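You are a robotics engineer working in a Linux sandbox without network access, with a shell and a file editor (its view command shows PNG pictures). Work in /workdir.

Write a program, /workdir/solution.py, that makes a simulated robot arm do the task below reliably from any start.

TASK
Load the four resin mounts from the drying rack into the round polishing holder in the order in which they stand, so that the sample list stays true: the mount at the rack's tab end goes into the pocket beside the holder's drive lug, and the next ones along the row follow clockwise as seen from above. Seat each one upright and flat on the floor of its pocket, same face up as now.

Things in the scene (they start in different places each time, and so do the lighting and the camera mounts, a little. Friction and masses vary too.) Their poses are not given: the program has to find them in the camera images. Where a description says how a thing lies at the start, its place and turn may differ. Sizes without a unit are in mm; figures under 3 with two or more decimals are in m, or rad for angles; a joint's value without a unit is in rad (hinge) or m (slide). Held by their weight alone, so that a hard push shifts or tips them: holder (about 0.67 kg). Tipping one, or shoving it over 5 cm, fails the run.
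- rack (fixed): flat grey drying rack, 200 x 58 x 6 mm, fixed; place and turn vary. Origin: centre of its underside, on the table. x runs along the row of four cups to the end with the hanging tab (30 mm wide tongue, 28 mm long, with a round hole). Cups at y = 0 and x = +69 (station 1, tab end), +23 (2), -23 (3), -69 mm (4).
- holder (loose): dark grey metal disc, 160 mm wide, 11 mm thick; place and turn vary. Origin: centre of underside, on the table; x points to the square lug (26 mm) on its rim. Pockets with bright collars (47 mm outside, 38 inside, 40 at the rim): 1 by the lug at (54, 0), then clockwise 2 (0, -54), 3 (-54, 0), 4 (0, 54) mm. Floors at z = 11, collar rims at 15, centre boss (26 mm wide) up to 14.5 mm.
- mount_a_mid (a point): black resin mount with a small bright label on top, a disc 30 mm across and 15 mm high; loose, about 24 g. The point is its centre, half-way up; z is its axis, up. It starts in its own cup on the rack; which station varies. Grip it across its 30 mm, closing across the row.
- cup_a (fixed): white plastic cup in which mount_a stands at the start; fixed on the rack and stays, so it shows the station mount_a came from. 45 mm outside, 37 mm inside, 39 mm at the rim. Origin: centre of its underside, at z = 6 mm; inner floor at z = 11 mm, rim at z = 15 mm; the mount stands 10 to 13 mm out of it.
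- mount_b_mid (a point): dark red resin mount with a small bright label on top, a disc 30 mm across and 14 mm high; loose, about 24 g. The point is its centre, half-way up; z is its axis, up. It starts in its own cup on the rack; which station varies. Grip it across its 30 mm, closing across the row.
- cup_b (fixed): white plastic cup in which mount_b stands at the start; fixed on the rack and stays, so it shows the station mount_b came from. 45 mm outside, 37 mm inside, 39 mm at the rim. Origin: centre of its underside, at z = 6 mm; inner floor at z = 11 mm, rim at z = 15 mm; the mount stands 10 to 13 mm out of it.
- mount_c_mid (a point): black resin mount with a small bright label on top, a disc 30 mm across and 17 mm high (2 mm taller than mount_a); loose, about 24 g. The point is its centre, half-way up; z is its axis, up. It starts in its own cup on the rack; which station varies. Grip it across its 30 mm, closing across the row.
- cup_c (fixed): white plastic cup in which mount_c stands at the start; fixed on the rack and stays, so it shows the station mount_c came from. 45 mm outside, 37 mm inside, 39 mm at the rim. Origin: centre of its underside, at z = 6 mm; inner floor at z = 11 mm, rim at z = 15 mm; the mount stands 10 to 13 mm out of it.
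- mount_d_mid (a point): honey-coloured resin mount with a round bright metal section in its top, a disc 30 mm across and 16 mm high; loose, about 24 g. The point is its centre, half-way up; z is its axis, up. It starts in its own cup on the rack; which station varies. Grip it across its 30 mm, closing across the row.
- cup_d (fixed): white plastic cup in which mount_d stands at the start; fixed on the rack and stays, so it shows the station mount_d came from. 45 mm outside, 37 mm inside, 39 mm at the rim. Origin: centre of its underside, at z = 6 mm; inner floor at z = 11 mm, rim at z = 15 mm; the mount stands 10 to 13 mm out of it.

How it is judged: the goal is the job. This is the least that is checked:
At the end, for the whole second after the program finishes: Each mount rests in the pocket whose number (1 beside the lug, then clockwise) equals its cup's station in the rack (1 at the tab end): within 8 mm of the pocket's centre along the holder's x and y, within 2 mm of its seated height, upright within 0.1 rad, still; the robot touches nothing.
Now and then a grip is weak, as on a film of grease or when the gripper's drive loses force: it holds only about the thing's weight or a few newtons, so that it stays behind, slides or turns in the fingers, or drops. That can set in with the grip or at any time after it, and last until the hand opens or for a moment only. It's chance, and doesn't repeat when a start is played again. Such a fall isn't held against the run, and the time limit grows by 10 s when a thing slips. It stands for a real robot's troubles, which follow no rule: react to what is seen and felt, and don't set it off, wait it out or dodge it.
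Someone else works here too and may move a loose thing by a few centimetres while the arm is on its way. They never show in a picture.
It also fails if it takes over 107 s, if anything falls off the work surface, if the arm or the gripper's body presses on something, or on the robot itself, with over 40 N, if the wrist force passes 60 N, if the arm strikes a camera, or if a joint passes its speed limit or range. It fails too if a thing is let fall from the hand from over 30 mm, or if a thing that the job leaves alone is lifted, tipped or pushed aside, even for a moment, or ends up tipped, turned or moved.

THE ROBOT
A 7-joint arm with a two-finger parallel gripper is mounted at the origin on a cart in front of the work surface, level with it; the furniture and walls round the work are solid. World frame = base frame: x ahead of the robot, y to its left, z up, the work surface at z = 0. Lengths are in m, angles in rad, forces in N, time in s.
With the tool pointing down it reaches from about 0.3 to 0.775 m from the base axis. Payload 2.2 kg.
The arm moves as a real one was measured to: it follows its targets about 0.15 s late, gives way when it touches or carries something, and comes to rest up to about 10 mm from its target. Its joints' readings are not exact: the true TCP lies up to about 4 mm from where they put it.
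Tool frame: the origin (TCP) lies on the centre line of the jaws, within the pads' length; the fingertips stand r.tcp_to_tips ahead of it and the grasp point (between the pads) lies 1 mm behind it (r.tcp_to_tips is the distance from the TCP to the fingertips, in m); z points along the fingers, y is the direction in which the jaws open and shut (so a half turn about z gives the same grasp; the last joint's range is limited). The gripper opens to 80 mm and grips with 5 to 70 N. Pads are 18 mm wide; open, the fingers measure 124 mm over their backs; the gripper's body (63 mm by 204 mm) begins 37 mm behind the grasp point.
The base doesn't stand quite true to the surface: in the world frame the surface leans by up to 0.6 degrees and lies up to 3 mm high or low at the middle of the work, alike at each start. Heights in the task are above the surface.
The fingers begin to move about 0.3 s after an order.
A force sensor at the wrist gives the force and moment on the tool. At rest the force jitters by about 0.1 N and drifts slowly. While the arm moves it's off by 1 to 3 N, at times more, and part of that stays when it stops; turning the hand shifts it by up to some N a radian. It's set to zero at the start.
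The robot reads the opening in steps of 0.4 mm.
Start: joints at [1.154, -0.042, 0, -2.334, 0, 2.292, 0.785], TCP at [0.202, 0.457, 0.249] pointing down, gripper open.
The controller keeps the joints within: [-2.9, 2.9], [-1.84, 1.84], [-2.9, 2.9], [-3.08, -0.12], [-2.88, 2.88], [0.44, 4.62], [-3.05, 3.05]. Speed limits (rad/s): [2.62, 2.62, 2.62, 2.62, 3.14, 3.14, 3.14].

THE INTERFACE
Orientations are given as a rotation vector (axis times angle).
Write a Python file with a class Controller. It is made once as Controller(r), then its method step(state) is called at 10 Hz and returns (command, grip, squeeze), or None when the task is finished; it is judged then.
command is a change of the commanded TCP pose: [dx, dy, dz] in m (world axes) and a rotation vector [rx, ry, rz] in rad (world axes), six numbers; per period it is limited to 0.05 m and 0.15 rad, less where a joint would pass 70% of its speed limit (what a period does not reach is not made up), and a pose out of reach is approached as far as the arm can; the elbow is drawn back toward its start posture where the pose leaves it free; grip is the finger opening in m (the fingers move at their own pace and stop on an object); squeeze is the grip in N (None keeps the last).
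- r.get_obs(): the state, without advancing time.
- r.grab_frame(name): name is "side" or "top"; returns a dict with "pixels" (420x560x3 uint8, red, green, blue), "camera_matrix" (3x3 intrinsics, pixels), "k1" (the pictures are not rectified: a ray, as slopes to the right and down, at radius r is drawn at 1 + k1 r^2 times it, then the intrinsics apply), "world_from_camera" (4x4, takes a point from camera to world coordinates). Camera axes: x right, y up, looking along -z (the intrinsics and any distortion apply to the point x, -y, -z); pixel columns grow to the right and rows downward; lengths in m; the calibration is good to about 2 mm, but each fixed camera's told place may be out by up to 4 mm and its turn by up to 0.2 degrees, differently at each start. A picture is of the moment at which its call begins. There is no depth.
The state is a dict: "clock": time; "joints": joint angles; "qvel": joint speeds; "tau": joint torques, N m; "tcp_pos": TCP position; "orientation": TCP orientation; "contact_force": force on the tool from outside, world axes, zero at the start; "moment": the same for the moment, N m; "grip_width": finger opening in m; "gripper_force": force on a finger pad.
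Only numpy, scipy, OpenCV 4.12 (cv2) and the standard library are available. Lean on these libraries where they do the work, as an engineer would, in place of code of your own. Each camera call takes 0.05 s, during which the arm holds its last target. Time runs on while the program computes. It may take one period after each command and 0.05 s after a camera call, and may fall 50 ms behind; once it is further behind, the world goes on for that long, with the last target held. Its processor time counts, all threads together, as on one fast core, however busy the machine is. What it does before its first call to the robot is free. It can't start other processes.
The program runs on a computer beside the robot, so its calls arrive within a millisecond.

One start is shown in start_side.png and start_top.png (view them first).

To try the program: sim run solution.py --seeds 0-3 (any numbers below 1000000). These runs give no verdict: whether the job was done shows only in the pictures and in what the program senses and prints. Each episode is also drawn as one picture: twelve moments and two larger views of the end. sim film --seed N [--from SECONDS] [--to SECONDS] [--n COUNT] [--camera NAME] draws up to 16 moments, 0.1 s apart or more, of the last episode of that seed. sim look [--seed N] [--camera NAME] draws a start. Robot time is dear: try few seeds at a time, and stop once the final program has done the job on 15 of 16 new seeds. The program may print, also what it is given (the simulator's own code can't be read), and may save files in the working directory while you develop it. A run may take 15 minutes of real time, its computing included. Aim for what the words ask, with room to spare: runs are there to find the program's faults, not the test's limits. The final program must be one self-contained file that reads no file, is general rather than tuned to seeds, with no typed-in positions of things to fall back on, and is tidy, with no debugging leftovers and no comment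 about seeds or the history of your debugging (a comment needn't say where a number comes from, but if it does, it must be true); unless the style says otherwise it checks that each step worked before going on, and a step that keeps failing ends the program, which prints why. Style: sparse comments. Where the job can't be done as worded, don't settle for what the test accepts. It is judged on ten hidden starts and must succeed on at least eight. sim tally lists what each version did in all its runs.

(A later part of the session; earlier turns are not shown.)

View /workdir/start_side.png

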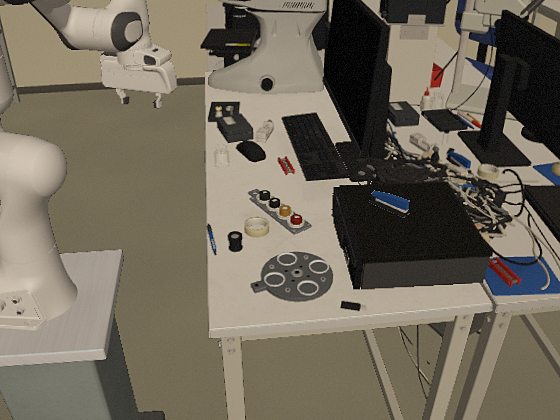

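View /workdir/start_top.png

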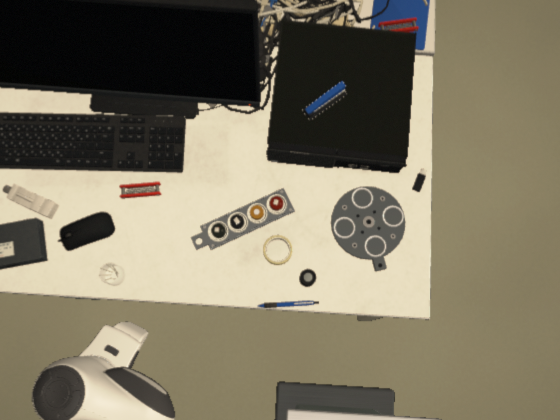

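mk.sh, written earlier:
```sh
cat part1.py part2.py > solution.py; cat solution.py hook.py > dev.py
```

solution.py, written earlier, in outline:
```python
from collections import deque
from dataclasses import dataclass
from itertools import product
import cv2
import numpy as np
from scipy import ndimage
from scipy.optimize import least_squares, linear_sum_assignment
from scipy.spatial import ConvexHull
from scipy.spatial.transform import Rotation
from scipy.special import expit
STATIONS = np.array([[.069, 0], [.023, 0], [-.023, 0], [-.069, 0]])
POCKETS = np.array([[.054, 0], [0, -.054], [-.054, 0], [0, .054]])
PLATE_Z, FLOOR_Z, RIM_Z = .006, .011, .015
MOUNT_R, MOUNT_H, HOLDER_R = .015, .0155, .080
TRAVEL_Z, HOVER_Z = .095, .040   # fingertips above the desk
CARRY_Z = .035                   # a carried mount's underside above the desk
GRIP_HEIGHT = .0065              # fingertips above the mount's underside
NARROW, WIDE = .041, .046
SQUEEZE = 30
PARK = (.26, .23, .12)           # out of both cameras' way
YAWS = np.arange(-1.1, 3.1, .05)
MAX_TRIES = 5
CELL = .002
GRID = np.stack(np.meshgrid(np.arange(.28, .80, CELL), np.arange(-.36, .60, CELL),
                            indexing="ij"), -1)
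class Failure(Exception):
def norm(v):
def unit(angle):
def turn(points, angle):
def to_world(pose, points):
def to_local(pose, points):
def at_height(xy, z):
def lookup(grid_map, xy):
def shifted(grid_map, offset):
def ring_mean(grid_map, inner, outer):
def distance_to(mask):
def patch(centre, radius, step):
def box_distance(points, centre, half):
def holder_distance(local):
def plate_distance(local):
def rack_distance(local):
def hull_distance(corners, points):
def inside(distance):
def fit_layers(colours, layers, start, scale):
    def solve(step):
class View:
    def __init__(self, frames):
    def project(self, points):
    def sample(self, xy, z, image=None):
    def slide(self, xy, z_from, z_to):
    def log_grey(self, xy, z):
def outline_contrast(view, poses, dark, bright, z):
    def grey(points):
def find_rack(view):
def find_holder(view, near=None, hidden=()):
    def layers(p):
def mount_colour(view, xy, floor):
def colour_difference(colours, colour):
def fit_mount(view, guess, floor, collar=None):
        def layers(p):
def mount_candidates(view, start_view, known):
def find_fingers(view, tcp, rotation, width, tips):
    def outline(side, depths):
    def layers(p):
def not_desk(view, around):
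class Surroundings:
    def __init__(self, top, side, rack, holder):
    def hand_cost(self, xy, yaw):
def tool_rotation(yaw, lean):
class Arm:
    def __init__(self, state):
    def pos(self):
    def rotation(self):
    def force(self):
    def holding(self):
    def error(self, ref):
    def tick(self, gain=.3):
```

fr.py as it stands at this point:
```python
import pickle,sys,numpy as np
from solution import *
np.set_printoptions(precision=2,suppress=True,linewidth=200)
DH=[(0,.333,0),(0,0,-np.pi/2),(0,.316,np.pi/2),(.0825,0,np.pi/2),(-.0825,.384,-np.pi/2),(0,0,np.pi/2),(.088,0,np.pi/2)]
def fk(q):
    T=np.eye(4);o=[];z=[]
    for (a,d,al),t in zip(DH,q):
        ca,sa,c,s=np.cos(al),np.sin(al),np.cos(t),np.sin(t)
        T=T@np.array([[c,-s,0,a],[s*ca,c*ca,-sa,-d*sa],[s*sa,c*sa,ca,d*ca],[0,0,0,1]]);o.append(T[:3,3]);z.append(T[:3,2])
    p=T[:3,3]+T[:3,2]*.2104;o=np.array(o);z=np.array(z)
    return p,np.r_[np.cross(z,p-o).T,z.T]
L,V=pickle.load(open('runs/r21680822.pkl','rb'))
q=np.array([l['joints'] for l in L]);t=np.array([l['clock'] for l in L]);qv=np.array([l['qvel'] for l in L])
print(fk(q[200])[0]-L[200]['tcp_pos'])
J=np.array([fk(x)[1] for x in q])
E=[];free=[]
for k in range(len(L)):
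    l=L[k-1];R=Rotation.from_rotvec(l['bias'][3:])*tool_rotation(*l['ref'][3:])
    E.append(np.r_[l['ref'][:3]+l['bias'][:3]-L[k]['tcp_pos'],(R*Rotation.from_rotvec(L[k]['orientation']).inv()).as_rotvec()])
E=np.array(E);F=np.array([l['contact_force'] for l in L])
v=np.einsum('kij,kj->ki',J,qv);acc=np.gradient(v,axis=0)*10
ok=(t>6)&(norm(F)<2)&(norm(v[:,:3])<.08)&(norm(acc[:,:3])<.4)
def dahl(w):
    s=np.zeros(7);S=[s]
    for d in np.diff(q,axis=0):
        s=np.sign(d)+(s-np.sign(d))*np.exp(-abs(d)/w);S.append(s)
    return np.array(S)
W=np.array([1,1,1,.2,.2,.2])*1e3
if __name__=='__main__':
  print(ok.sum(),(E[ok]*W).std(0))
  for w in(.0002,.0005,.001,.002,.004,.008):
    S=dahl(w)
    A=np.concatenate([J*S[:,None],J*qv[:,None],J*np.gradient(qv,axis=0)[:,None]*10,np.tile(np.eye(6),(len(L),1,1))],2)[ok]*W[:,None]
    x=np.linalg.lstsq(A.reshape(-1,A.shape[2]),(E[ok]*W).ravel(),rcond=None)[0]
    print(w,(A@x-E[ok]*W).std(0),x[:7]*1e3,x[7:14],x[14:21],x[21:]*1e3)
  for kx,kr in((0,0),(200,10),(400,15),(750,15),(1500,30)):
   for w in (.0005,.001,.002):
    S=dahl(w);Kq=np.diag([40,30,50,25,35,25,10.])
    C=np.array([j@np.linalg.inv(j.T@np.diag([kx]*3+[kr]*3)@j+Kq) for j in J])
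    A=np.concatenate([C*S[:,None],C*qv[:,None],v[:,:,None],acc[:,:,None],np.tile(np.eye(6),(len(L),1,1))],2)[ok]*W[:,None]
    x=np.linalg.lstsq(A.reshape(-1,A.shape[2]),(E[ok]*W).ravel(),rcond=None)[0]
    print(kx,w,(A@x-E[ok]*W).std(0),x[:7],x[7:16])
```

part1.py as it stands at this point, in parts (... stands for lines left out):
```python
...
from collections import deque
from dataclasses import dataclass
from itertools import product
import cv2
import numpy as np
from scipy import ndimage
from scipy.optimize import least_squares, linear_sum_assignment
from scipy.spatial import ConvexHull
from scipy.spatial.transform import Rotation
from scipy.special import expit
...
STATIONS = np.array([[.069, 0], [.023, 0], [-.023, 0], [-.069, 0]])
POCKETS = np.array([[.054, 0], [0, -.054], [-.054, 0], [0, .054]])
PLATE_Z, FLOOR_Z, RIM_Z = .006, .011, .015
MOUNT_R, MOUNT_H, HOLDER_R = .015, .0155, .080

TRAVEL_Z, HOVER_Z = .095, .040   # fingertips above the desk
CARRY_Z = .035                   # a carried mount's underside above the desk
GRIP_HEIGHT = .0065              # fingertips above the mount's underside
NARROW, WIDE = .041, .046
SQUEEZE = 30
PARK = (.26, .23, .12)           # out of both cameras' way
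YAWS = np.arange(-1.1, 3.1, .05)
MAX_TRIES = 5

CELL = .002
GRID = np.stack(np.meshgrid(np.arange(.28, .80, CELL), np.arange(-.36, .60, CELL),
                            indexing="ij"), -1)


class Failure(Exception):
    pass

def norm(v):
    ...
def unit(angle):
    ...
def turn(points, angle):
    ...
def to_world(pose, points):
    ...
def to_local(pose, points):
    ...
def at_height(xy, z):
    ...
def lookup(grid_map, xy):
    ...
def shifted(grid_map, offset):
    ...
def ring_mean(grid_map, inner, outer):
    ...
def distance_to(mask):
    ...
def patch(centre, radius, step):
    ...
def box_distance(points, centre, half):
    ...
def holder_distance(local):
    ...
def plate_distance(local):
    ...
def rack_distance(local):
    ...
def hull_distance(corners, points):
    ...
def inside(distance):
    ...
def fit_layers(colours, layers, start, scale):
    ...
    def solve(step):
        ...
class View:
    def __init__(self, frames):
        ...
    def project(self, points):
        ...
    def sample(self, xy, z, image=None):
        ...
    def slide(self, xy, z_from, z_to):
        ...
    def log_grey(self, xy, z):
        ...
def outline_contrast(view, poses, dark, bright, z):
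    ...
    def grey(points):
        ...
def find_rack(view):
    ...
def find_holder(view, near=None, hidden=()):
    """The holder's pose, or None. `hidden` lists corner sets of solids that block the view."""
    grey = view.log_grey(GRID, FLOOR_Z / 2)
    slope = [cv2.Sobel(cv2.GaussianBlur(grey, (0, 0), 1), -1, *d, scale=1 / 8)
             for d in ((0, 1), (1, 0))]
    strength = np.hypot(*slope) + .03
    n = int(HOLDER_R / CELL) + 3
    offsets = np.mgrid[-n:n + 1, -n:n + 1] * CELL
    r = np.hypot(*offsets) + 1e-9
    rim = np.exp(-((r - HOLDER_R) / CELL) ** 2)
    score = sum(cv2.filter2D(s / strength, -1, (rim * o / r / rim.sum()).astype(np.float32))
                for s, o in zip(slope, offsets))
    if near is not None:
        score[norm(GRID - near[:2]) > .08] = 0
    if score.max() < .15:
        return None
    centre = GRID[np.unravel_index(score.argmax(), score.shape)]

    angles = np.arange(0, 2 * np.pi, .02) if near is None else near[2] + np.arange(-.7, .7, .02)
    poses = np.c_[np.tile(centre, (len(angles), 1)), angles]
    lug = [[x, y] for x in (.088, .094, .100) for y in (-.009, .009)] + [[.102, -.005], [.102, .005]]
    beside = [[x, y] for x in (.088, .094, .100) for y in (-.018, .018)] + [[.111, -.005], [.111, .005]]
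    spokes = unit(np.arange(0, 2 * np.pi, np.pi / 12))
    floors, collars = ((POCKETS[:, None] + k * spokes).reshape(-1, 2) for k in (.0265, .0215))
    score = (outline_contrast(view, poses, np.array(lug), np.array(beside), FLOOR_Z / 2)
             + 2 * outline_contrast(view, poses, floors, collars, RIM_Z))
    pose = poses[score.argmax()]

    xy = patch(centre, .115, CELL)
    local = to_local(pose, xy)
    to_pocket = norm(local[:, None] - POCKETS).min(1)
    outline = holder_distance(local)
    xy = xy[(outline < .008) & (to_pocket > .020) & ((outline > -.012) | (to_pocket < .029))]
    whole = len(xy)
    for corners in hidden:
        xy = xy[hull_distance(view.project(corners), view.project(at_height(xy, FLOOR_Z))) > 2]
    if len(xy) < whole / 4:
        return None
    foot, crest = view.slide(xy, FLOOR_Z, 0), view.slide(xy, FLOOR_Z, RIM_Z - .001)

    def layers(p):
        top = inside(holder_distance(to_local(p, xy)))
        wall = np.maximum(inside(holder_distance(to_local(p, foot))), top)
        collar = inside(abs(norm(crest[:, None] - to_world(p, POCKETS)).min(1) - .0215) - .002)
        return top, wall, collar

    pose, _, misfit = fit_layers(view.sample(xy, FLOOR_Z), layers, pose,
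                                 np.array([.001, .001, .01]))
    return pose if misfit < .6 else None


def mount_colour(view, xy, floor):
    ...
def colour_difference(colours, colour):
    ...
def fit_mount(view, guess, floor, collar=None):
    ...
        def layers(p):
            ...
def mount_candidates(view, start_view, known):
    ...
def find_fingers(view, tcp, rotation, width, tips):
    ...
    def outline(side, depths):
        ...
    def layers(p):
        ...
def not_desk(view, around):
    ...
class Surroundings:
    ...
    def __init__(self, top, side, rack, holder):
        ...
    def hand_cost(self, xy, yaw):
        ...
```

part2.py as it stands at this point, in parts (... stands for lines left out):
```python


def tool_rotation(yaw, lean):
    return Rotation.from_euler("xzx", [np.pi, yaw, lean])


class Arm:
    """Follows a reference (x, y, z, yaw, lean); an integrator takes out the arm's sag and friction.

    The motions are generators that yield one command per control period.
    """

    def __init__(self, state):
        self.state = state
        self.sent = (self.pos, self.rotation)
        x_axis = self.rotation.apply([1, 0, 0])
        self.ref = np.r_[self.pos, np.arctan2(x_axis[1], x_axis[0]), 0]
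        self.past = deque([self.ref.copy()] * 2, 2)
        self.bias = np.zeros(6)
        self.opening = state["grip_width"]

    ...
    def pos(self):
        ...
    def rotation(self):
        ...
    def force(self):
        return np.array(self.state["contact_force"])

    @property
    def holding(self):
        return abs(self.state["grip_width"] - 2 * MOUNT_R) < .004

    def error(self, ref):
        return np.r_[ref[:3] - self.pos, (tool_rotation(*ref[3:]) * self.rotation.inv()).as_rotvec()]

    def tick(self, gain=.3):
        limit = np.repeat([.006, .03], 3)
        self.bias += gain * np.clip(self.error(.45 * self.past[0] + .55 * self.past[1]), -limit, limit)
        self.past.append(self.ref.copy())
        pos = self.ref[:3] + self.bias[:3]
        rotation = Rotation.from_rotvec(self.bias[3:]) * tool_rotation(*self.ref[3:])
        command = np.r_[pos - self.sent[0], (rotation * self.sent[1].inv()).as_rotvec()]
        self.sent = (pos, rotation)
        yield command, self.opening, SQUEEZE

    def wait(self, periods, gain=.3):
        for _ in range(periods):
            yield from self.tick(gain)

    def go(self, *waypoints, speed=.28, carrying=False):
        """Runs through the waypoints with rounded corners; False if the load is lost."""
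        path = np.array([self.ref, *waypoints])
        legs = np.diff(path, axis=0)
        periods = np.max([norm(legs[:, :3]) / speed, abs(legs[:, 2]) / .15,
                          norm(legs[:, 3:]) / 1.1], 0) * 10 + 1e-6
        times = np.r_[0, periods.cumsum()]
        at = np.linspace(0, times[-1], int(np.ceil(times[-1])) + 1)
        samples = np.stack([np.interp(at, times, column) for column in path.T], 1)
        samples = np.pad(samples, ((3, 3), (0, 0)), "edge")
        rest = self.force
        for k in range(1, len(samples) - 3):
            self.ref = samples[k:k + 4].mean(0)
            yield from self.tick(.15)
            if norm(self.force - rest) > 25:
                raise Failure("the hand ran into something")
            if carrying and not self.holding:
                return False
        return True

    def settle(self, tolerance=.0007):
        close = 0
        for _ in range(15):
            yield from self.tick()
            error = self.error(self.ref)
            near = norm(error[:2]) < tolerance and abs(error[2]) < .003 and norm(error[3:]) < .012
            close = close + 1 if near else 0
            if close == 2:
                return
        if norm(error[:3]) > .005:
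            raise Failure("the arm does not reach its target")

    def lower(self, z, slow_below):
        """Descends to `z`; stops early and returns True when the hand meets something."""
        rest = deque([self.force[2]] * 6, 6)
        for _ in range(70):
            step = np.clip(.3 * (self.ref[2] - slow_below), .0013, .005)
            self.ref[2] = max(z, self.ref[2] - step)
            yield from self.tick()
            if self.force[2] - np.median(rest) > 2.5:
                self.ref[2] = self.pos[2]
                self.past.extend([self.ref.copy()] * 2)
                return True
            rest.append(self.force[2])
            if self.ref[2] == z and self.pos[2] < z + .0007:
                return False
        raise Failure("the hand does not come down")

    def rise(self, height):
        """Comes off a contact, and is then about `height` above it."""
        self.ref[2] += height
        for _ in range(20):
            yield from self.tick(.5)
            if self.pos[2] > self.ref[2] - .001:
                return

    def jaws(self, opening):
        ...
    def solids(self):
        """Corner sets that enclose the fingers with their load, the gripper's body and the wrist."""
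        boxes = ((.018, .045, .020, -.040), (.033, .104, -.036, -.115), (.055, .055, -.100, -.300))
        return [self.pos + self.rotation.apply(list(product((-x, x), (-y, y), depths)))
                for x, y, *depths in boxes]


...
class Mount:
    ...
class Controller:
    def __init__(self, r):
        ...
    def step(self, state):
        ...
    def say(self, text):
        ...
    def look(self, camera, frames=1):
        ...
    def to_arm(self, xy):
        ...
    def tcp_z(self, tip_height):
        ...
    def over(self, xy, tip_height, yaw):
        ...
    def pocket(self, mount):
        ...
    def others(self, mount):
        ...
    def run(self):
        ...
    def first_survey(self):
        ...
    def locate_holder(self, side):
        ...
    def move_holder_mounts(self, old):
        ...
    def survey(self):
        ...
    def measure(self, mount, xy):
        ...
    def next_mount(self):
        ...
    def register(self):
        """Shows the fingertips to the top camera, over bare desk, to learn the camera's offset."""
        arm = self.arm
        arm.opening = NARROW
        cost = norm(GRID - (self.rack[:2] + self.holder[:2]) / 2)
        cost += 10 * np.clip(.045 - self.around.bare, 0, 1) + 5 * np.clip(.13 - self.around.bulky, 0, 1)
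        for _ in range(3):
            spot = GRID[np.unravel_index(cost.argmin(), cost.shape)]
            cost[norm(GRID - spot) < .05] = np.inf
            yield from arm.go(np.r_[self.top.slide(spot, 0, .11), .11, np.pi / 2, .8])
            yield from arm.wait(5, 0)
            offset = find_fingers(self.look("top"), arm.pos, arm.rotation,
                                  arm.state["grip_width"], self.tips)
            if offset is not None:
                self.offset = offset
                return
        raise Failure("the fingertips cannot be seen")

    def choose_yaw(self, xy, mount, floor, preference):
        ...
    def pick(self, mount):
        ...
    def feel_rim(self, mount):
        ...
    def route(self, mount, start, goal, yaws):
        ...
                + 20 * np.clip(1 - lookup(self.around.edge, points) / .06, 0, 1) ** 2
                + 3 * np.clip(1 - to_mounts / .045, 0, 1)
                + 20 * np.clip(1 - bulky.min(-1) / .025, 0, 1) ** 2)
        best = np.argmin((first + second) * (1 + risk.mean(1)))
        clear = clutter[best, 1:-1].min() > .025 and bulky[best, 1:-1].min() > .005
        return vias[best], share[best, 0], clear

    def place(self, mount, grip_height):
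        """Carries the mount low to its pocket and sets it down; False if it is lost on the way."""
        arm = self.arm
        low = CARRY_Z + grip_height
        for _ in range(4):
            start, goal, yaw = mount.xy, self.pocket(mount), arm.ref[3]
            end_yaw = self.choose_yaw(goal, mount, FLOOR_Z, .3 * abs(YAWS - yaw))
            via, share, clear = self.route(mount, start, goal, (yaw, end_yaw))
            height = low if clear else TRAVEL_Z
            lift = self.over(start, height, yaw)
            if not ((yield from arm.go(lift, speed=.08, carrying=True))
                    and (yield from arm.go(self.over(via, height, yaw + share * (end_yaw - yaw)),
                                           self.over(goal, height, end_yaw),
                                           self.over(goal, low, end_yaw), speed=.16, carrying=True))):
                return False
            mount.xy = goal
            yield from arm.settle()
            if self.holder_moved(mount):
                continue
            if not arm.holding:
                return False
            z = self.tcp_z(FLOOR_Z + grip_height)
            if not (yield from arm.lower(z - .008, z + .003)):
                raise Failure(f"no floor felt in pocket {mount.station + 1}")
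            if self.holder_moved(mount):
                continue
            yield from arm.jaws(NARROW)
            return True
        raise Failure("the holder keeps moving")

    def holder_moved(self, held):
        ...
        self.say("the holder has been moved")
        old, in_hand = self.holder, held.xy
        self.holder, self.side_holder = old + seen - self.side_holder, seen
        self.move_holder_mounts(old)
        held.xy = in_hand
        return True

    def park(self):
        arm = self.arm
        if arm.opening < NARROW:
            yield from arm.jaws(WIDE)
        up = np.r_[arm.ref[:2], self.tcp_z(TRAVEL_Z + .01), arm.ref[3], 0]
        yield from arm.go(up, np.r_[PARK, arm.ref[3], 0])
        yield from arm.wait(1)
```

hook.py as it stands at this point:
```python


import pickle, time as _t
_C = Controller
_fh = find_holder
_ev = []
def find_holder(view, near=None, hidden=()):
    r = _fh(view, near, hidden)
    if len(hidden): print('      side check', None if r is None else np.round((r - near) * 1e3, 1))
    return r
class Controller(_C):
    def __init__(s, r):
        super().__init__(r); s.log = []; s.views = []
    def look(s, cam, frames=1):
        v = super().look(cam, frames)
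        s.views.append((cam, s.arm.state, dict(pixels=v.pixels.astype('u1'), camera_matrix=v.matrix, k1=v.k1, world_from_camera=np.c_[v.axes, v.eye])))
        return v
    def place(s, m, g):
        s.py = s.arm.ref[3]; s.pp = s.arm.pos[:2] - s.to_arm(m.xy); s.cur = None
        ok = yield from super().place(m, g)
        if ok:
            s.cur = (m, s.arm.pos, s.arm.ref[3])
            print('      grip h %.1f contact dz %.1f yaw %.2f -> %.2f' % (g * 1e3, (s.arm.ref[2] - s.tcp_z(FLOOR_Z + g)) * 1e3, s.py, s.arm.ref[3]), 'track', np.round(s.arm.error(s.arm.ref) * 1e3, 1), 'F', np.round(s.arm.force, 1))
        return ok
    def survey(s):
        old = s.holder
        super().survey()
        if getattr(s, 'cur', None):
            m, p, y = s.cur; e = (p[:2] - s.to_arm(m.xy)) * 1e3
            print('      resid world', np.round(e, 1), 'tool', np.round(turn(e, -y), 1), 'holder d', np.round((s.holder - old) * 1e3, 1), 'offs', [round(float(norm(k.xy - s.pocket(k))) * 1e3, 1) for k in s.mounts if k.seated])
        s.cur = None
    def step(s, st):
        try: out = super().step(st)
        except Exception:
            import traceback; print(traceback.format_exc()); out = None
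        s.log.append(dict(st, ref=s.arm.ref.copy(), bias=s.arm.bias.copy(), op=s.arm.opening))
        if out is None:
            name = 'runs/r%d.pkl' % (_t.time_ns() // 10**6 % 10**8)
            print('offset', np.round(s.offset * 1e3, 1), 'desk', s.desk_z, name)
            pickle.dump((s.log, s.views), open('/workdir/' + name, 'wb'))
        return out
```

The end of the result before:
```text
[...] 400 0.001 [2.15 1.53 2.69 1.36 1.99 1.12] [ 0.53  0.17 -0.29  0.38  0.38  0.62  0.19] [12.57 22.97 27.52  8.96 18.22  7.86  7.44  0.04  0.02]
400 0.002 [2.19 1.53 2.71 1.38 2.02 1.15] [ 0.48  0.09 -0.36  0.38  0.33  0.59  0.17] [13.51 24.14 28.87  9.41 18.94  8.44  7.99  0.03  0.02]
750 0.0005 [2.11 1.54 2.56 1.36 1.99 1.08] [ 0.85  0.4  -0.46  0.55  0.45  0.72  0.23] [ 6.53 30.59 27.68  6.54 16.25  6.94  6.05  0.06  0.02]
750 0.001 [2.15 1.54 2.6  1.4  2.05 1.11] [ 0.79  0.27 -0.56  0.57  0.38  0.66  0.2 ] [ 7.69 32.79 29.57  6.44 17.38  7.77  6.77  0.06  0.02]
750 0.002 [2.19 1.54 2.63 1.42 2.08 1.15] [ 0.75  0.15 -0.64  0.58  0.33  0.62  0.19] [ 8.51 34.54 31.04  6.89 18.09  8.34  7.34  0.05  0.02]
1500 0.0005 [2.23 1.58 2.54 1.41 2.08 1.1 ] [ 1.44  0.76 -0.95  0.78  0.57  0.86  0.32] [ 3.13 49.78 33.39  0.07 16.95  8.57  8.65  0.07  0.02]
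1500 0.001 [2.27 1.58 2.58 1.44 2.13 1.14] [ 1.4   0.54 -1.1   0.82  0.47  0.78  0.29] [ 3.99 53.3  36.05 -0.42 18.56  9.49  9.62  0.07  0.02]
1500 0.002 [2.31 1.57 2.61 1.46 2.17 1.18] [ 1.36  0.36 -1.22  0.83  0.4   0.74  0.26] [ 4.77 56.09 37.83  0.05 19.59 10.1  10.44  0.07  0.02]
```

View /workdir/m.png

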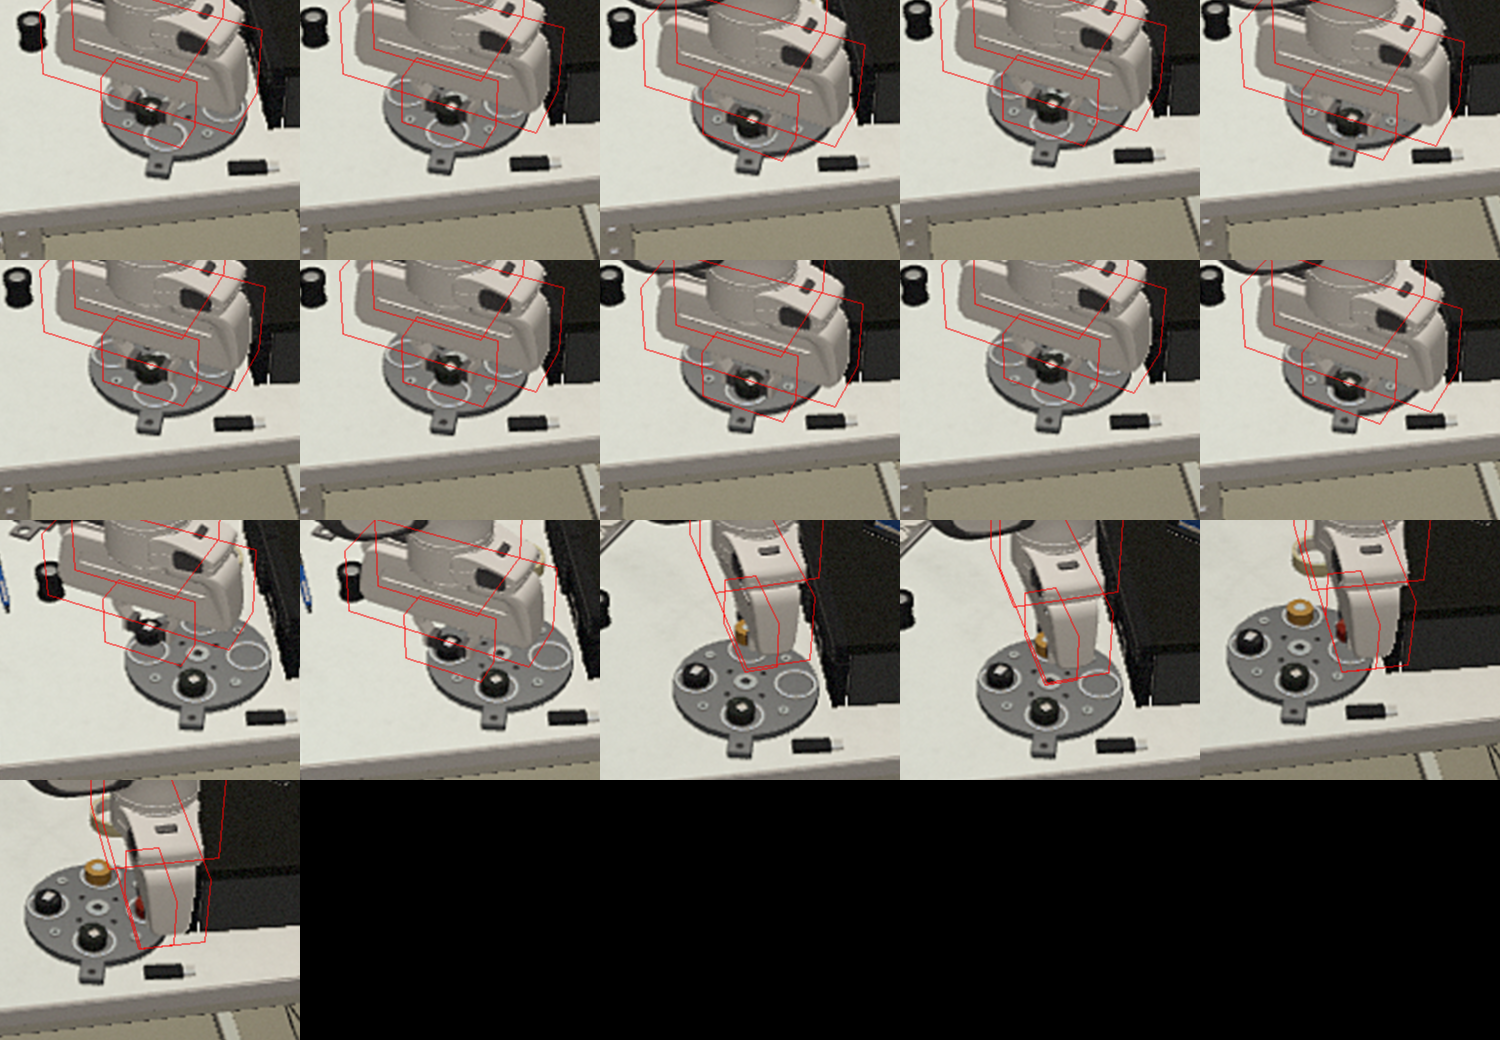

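```bash
cd /workdir; cat > fr2.py <<'E'
from fr import *
import cv2
# steady-ish samples, error against joint speed
from scipy.optimize import least_squares as ls
Kq0=np.array([40,30,50,25,35,25,10.])
Em=E.copy()
vm=np.gradient(q,t,axis=0)
sel=(t>6)&(norm(F)<2.2)
Jp=np.linalg.pinv(J)
off=np.array([10,-6,-5.5,-8.7,-17.3,-7.9])*1e-3
rows=[]
for kx,kr in((0,0),(400,15),(750,15)):
    e=np.einsum('kij,kj->ki',Jp,E-off);tau=e*Kq0+np.einsum('kji,kj->ki',J,(E-off)*np.repeat([kx,kr],3))
    row=[]
    for i in (0,1,3,5):
        im=np.full((360,450,3),255,'u1');sc=150/np.percentile(abs(tau[sel&(abs(qv[:,i])<.15),i]),97)
        cv2.line(im,(0,180),(450,180),(0,0,0));cv2.line(im,(225,0),(225,360),(0,0,0));cv2.putText(im,f'j{i+1} kx{kx} full={180/sc:.2f}',(5,15),0,.5,(0,0,0))
        for k in np.where(sel)[0]: cv2.circle(im,(int(225+qv[k,i]*1500),int(180-tau[k,i]*sc)),2,(int(255*k/len(L)),0,int(255-255*k/len(L))),-1)
        row.append(im)
    rows.append(np.hstack(row))
cv2.imwrite('m.png',np.vstack(rows))
E
python3 fr2.py
```

View /workdir/m.png

```text
[ 0. -0.  0.]
```

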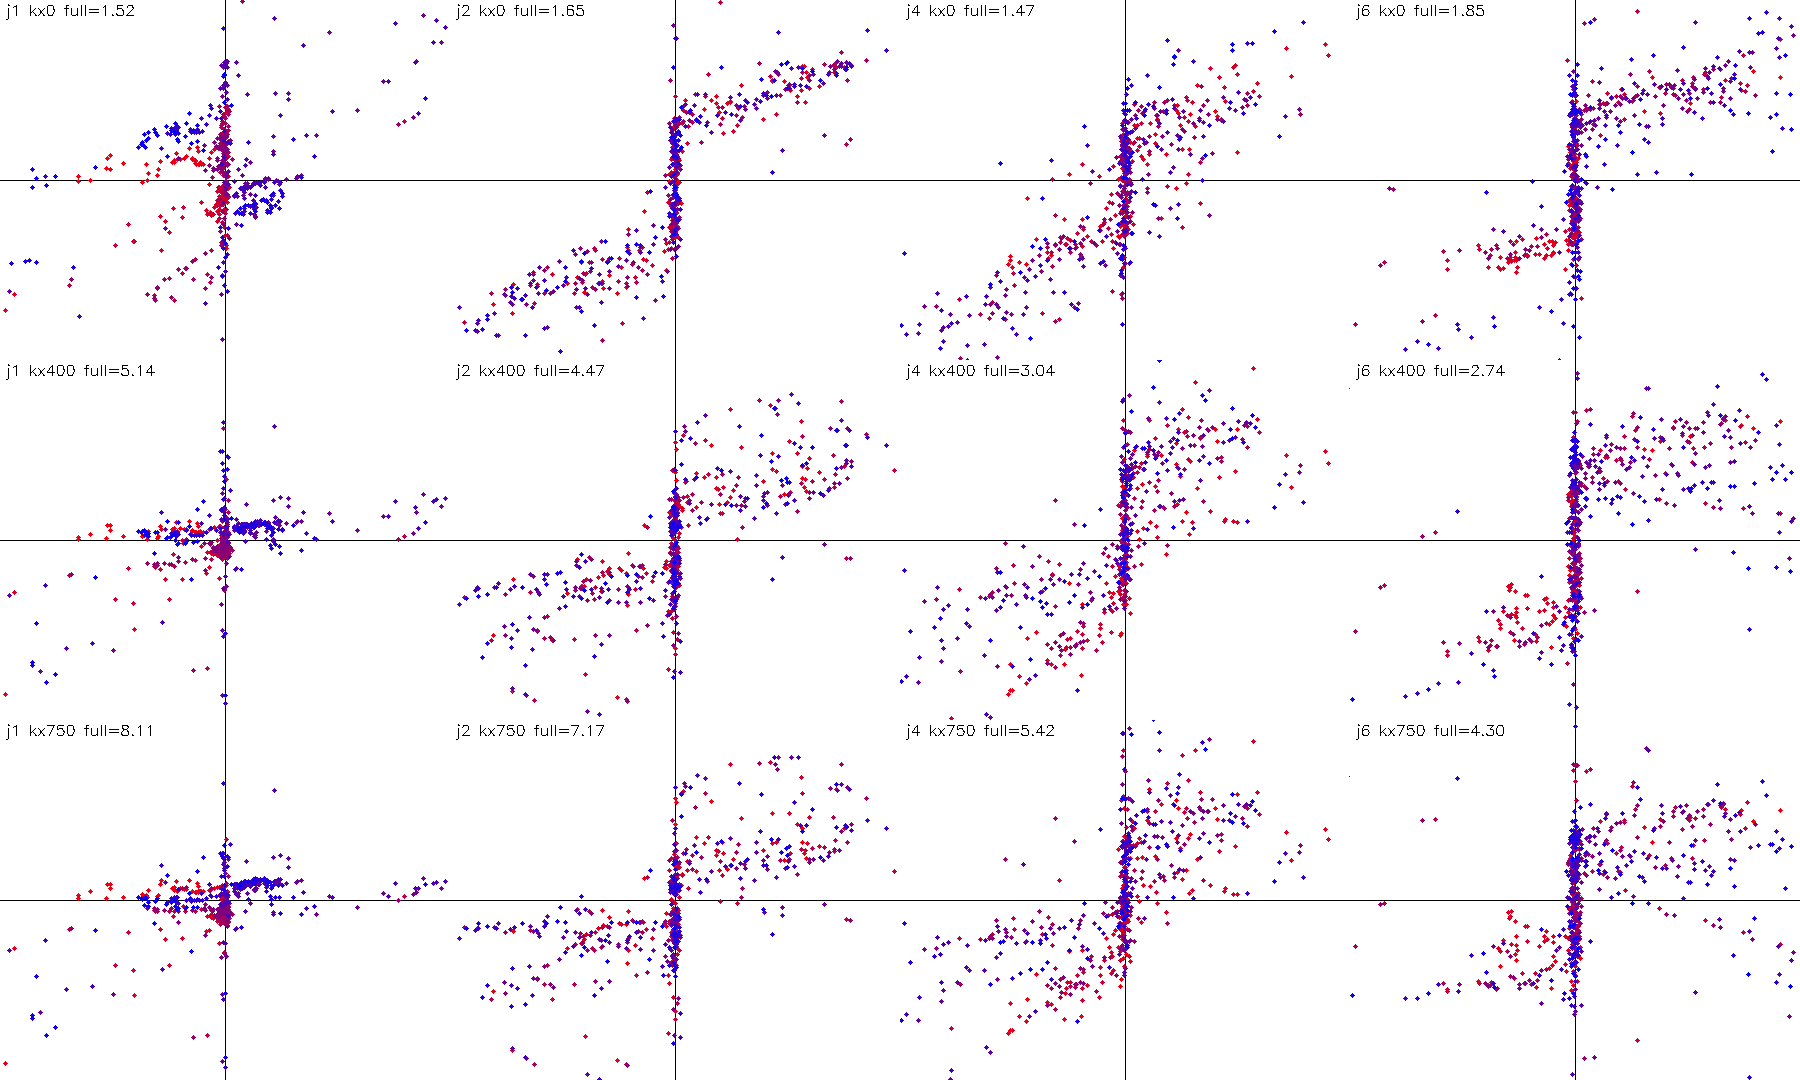

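```bash
cd /workdir; cat > fr3.py <<'E'
from fr import *
from scipy.optimize import least_squares as ls
mv=(abs(qv[:,[1,3,5]])>.012).all(1)
sel=(t>6)&(norm(F)<2.2)&mv&(norm(v[:,:3])<.2)
print(sel.sum())
Jp=np.linalg.pinv(J);qa=np.gradient(qv,t,axis=0)
Kq=np.diag([40,30,50,25,35,25,10.])
for kx,kr in((0,0),(50,0),(100,0),(200,0),(100,10),(200,15),(400,15)):
    K=np.array([j.T@np.diag([kx]*3+[kr]*3)@j+Kq for j in J]);C=J@np.linalg.inv(K)
    S=np.clip(qv/.012,-1,1)
    A=np.concatenate([C*S[:,None],J*qv[:,None],C*qv[:,None],C*qa[:,None],np.tile(np.eye(6),(len(L),1,1))],2)[sel]*W[:,None]
    A2=A.reshape(-1,A.shape[2]);y=(E[sel]*W).ravel()
    x=ls(lambda x:A2@x-y,np.zeros(A.shape[2]),lambda x:A2,loss='soft_l1').x
    print(kx,kr,np.median(abs(A@x-E[sel]*W),0),x[:7],x[:7]/np.diag(Kq)*1e3,x[7:14],x[-6:]*1e3)
E
python3 fr3.py
```

```text
[ 0. -0.  0.]
186
0 0 [0.96 1.11 1.42 0.96 1.09 0.83] [0.05 0.48 0.01 0.37 0.4  0.26 0.17] [ 1.22 15.88  0.2  14.82 11.45 10.39 17.32] [ 0.13  0.29  0.22  0.28  0.13 -0.07 -0.23] [  9.36  -6.39  -5.03  -8.99 -19.48  -7.98]
50 0 [0.6  0.72 0.62 0.87 0.49 0.64] [0.16 0.57 0.06 0.45 0.38 0.56 0.15] [ 4.05 18.97  1.26 17.93 10.92 22.22 15.01] [-0.09  0.02  0.01 -0.03  0.01 -0.08 17.16] [  9.31  -6.53  -5.27 -11.54 -17.89  -8.28]
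100 0 [0.61 0.71 0.48 0.85 0.38 0.6 ] [0.25 0.64 0.13 0.5  0.38 0.65 0.14] [ 6.26 21.47  2.53 20.16 10.93 25.93 14.49] [-0.01  0.07  0.04  0.05  0.15  0.06 -4.47] [  9.39  -6.48  -5.23 -11.97 -17.43  -8.3 ]
200 0 [0.52 0.78 0.39 0.85 0.39 0.66] [0.38 0.79 0.19 0.6  0.38 0.74 0.14] [ 9.38 26.24  3.86 23.86 10.95 29.75 13.93] [0.05 0.09 0.07 0.09 0.27 0.14 8.22] [  9.46  -6.39  -5.14 -12.25 -16.63  -8.3 ]
100 10 [0.51 1.07 0.71 0.76 0.54 0.72] [0.24 0.63 0.05 0.5  0.64 0.85 0.28] [ 6.11 20.93  0.98 20.1  18.42 33.98 28.36] [0.18 0.11 0.06 0.09 0.16 0.2  0.19] [  9.63  -6.18  -4.96  -9.79 -17.54  -8.15]
200 15 [0.64 1.05 0.69 0.71 0.57 0.85] [0.51 0.78 0.14 0.59 0.75 0.93 0.38] [12.85 26.16  2.83 23.59 21.42 37.18 37.74] [0.14 0.13 0.07 0.12 0.27 0.24 0.18] [  9.71  -6.16  -4.95  -9.6  -17.11  -8.39]
400 15 [0.65 1.04 0.54 0.6  0.63 0.86] [0.87 1.13 0.25 0.69 0.77 1.02 0.43] [21.75 37.77  4.94 27.59 22.05 40.89 42.92] [0.12 0.13 0.09 0.13 0.34 0.24 0.16] [  9.67  -6.17  -4.96 -10.29 -16.28  -8.28]
```

```bash
cd /workdir; python3 - <<'E'
s=open('part1.py').read()
s=s.replace('''    pose = poses[score.argmax()]

    xy = patch(centre, .115, CELL)
''','''    return fit_holder(view, poses[score.argmax()], hidden)


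def fit_holder(view, pose, hidden):
    xy = patch(pose[:2], .115, CELL)
''').replace('''    whole = len(xy)
    for corners in hidden:
        xy = xy[hull_distance(view.project(corners), view.project(at_height(xy, FLOOR_Z))) > 2]
    if len(xy) < whole / 4:
        return None
''','''    for corners in hidden:
        xy = xy[hull_distance(view.project(corners), view.project(at_height(xy, FLOOR_Z))) > 1]
    if len(xy) < 200:
        return None
''').replace("GRIP_HEIGHT = .0065 ","GRIP_HEIGHT = .007  ")
s=s.replace('''CELL = .002
''','''LINKS = ((0, .333, 0), (0, 0, -1), (0, .316, 1), (.0825, 0, 1), (-.0825, .384, -1), (0, 0, 1),
         (.088, 0, 1))           # modified DH: a, d, sine of the twist
JOINT_SPEED = np.array([2.62] * 4 + [3.14] * 3)
JOINT_STIFFNESS, TOOL_STIFFNESS = np.diag([40., 30, 50, 25, 35, 25, 10]), 150
JOINT_FRICTION = np.array([.27, .62, .15, .47, .32, .58, .12])

CELL = .002
''',1)
open('part1.py','w').write(s)

s=open('part2.py').read()
s=s.replace('''class Arm:
    """Follows a reference (x, y, z, yaw, lean); an integrator takes out the arm's sag and friction.
''','''def tool_pose(ref):
    return ref[:3].copy(), tool_rotation(*ref[3:])


def twist(to, start):
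    return np.r_[to[0] - start[0], (to[1] * start[1].inv()).as_rotvec()]


def displaced(pose, by):
    return pose[0] + by[:3], Rotation.from_rotvec(by[3:]) * pose[1]


def jacobian(joints, tcp):
    origin, frame, columns = np.zeros(3), np.eye(3), []
    for (a, d, sin_twist), angle in zip(LINKS, joints):
        c, s, cos_twist = np.cos(angle), np.sin(angle), 1 - abs(sin_twist)
        origin = origin + frame @ [a, -d * sin_twist, d * cos_twist]
        frame = frame @ [[c, -s, 0], [s * cos_twist, c * cos_twist, -sin_twist],
                         [s * sin_twist, c * sin_twist, cos_twist]]
        columns.append(np.r_[np.cross(frame[:, 2], tcp - origin), frame[:, 2]])
    return np.transpose(columns)


class Arm:
    """Follows a reference (x, y, z, yaw, lean), with joint friction fed forward and sag integrated.
''')
s=s.replace("deque([self.ref.copy()] * 2, 2)","deque([self.ref.copy()] * 3, 3)").replace("self.past.extend([self.ref.copy()] * 2)","self.past.extend([self.ref.copy()] * 3)")
a=s.index("    def error(self");b=s.index("    def go(self")
s=s[:a]+'''    def error(self, ref):
        return twist(tool_pose(ref), (self.pos, self.rotation))

    def tick(self, gain=.2):
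        jac = jacobian(self.state["joints"], self.pos)
        inverse = np.linalg.pinv(jac)
        limit = np.repeat([.004, .02], 3)
        error = np.clip(self.error((self.past[0] + self.past[1]) / 2), -limit, limit)
        self.bias += gain * error
        target = tool_pose(self.ref)
        wanted = inverse @ (10 * twist(target, tool_pose(self.past[2])) + 2 * error)
        stiffness = JOINT_STIFFNESS + TOOL_STIFFNESS * jac[:3].T @ jac[:3]
        lead = jac @ np.linalg.solve(stiffness, JOINT_FRICTION * np.tanh(wanted / .008))
        command = twist(displaced(target, self.bias + lead), self.sent)
        command /= max(1, np.max(abs(inverse @ command) / (.06 * JOINT_SPEED)),
                       norm(command[:3]) / .048, norm(command[3:]) / .145)
        self.sent = displaced(self.sent, command)
        self.past.append(self.ref.copy())
        yield command, self.opening, SQUEEZE

    def wait(self, periods):
        for _ in range(periods):
            yield from self.tick(.05)

'''+s[b:]
s=s.replace("yield from self.tick(.15)","yield from self.tick(.03)").replace("arm.wait(5, 0)","arm.wait(6)").replace("self.tick(.5)","self.tick()")
s=s.replace("step = np.clip(.3 * (self.ref[2] - slow_below), .0013, .005)","step = np.clip(.3 * (self.ref[2] - slow_below), .0012, .003)")
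s=s.replace('''        boxes = ((.018, .045, .020, -.040), (.033, .104, -.036, -.115), (.055, .055, -.100, -.300))''','''        boxes = ((.016, .026, .017, -.004), (.012, .038, .004, -.040), (.032, .103, -.037, -.115),
                 (.055, .055, -.100, -.300))''').replace("enclose the fingers with their load, the gripper's body and the wrist","enclose the load, the fingers, the gripper's body and the wrist")
a=s.index("    def place(self");b=s.index("    def park(self")
s=s[:a]+'''    def carry(self, mount, grip_height):
        """Takes the mount over its pocket, low where the way is clear; False if it is lost."""
        arm = self.arm
        start, goal, yaw = mount.xy, self.pocket(mount), arm.ref[3]
        end_yaw = self.choose_yaw(goal, mount, FLOOR_Z, .3 * abs(YAWS - yaw))
        via, share, clear = self.route(mount, start, goal, (yaw, end_yaw))
        low = CARRY_Z + grip_height
        height = low if clear else TRAVEL_Z
        if not (yield from arm.go(self.over(start, height, yaw), speed=.08, carrying=True)):
            return False
        if not (yield from arm.go(self.over(via, height, yaw + share * (end_yaw - yaw)),
                                  self.over(goal, height, end_yaw), self.over(goal, low, end_yaw),
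                                  speed=.16, carrying=True)):
            return False
        mount.xy = goal
        yield from arm.settle()
        return arm.holding

    def place(self, mount, grip_height):
        """Sets the mount down in its pocket; False if it is lost on the way."""
        arm = self.arm
        if self.holder_moved(mount):
            self.follow_holder(mount)
        for _ in range(3):
            if not (yield from self.carry(mount, grip_height)):
                return False
            if not self.holder_moved(mount):
                z = self.tcp_z(FLOOR_Z + grip_height)
                if not (yield from arm.lower(z - .008, z + .003)):
                    raise Failure(f"no floor felt in pocket {mount.station + 1}")
                if not self.holder_moved(mount):
                    yield from arm.jaws(NARROW)
                    return True
            if not (yield from arm.go(self.over(mount.xy, TRAVEL_Z, arm.ref[3]), carrying=True)):
                return False
            yield from arm.wait(3)
            self.follow_holder(mount)
        raise Failure("the holder does not stay where it was seen")

    def hand_solids(self):
        shift = np.r_[self.side_holder[:2] - self.to_arm(self.holder[:2]), 0]
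        return [corners + shift for corners in self.arm.solids()]

    def holder_moved(self, mount):
        """Checks the holder with the side camera, which sees part of it under the hand."""
        if self.side_holder is None:
            return False
        seen = fit_holder(self.look("side"), self.side_holder, self.hand_solids())
        pocket = POCKETS[mount.station]
        return seen is None or norm(to_world(seen, pocket) - to_world(self.side_holder, pocket)) > .003

    def follow_holder(self, held):
        seen = find_holder(self.look("side", 2), self.side_holder, self.hand_solids())
        if seen is None:
            return
        old, in_hand = self.holder, held.xy
        self.holder, self.side_holder = old + seen - self.side_holder, seen
        self.move_holder_mounts(old)
        held.xy = in_hand
        self.say(f"the holder has moved by {norm(self.holder[:2] - old[:2]) * 1e3:.0f} mm")

'''+s[b:]
open('part2.py','w').write(s)
s=open('hook.py').read()
s=s.replace("_fh = find_holder","_fh = fit_holder").replace("def find_holder(view, near=None, hidden=()):","def fit_holder(view, near, hidden):").replace("if len(hidden):","if len(hidden) and (r is None or norm((r-near)*[1,1,.054])>.0015):")
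open('hook.py','w').write(s)
E
sh mk.sh; cat > ts.py <<'E'
import solution
from solution import *
import pickle,sys
np.set_printoptions(precision=1,suppress=True)
L,V=pickle.load(open(sys.argv[1],'rb'))
fl=solution.fit_layers;log=[]
def f2(c,*a):
    r=fl(c,*a);log.append((len(c),round(float(r[2]),2)));return r
solution.fit_layers=f2
for cam,st,f in V:
    v=View([f]);log.clear()
    if st['tcp_pos'][0]<.3:
        if cam=='top': h=find_holder(v);ref=None
        else: ref=find_holder(v,h);print('ref',ref*1e3,log)
    elif cam=='side':
        so=[c+np.r_[ref[:2]-h[:2],0] for c in Arm(st).solids()]
        a=fit_holder(v,ref,so);b=find_holder(v,ref,so)
        print('%.1f'%st['clock'],*[None if x is None else (x-ref)*1e3 for x in(a,b)],log)
E
python3 ts.py runs/r21680822.pkl; sim run dev.py --seeds 0
```

```text
ref [ 552.7   11.6 4391.8] [(3506, 0.3)]
14.8 [17.6 -8.9 -7. ] [16.9 -7.8 -1.8] [(1450, 0.2), (1699, 0.26)]
17.2 [17.5 -9.  -4.3] [16.9 -7.9 -1.3] [(1521, 0.21), (1548, 0.27)]
18.0 [17.7 -9.1 -4.8] [ 15.5 -19.4  -6.8] [(1086, 0.19), (1251, 0.41)]
20.5 [17.6 -9.1 -4.9] [ 15.4 -19.4  -6.2] [(1350, 0.21), (1441, 0.44)]
21.5 [17.9 -9.2 -7. ] [17.  -7.8 -1.9] [(796, 0.19), (906, 0.27)]
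ref [ 569.5    2.7 4391.7] [(3502, 0.39)]
32.6 [ 2.3  0.  23.8] [ 2.1  0.6 28.8] [(1531, 0.26), (1557, 0.27)]
34.2 [ 2.3  0.1 24.2] [ 2.1  0.6 29.1] [(1528, 0.26), (1551, 0.28)]
35.3 [ 2.6 -0.3 20.1] [ 2.2  0.6 28.5] [(1068, 0.26), (1171, 0.26)]
ref [ 571.8    2.1 4429.1] [(3478, 0.4)]
46.8 [1.4 0.3 5.6] [ 1.2  0.9 10.1] [(1476, 0.26), (1545, 0.26)]
48.0 [ 1.8 -0.2  5.7] [ 1.3  0.8 13.6] [(991, 0.26), (1036, 0.28)]
ref [ 575.4    0.2 4489.2] [(3495, 0.4)]
60.8 [ 0.   0.5 -1.5] [ 0.1  1.1 -2.3] [(2374, 0.43), (2450, 0.4)]
61.7 [ 0.1  0.7 -1.7] [ 0.1  1.2 -1.3] [(2020, 0.44), (2058, 0.43)]
ref [ 577.5    0.1 4488.3] [(3495, 0.5)]
74.7 [ 0.1 -0.4 -1.4] [ 0.2  0.3 -2.4] [(2940, 0.5), (2959, 0.53)]
75.6 [ 0.1 -0.4 -2.3] [ 0.2  0.3 -2.3] [(2745, 0.49), (2769, 0.52)]
ref [ 577.6    0.1 4488. ] [(3495, 0.55)]
89.7 [ 0.2 -0.5 -3.2] [ 0.3  0.2 -3. ] [(2738, 0.54), (2792, 0.54)]
90.8 [ 0.6 -0.8 -7.6] [ 0.5 -0.  -5.8] [(2393, 0.53), (2455, 0.53)]
ref [ 578.1   -1.2 4477.7] [(3480, 0.56)]
seed 0: ran (65.89 s, 1.09 s of it while the program computed)
  peaks (forces smoothed over 0.04 s; joint_speed as a share of its limit): {'wrist_N': 8.55, 'joint_speed': 0.69}
  printed:
          grip h 7.1 contact dz 0.4 yaw 0.55 -> 0.55 track [-0.4 -0.1  0.  -0.9  1.9 -2.8] F [ 1.  -0.4  0.6]
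     16.0 s  mount 1 is 1.8 mm from its pocket's centre
          resid world [-0.1 -1.6] tool [-0.9 -1.3] holder d [ 0.  -0.  -0.1] offs [1.8]
          grip h 7.5 contact dz 0.8 yaw 0.90 -> 0.45 track [-0.9 -0.1 -0.  -1.   3.   0.4] F [ 1.6 -0.8  0.2]
     28.7 s  mount 2 is 0.8 mm from its pocket's centre
          resid world [ 0.8 -0.7] tool [ 0.4 -1. ] holder d [ 0.  -0.  -0.1] offs [1.8, 0.8]
     33.6 s  mount 3 is not in the fingers
     36.6 s  mount 3 is 292.8 mm from its pocket's centre
          grip h 7.5 contact dz 0.5 yaw 0.10 -> 0.10 track [-1.  -0.2 -0.  -1.7  2.1  0.7] F [ 1.6 -1.4  0.4]
     50.6 s  mount 3 is 1.6 mm from its pocket's centre
          resid world [ 0.6 -1.3] tool [ 0.5 -1.4] holder d [0.  0.  0.2] offs [1.8, 0.8, 1.6]
          grip h 7.7 contact dz -0.5 yaw 0.60 -> 0.35 track [-0.9 -0.6  0.  -1.9  2.5  0.2] F [ 1.7 -0.7  0.1]
     64.3 s  mount 4 is 1.4 mm from its pocket's centre
          resid world [ 0.7 -0.8] tool [ 0.4 -1. ] holder d [ 0. -0.  0.] offs [1.8, 0.8, 1.6, 1.4]
     64.3 s  all four mounts are seated
    offset [-0.9 -0.3] desk 0.0009085837125709095 runs/r22061746.pkl
seed 0 drawn, picture: /workdir/pics/film_11_0.png
1 run
```

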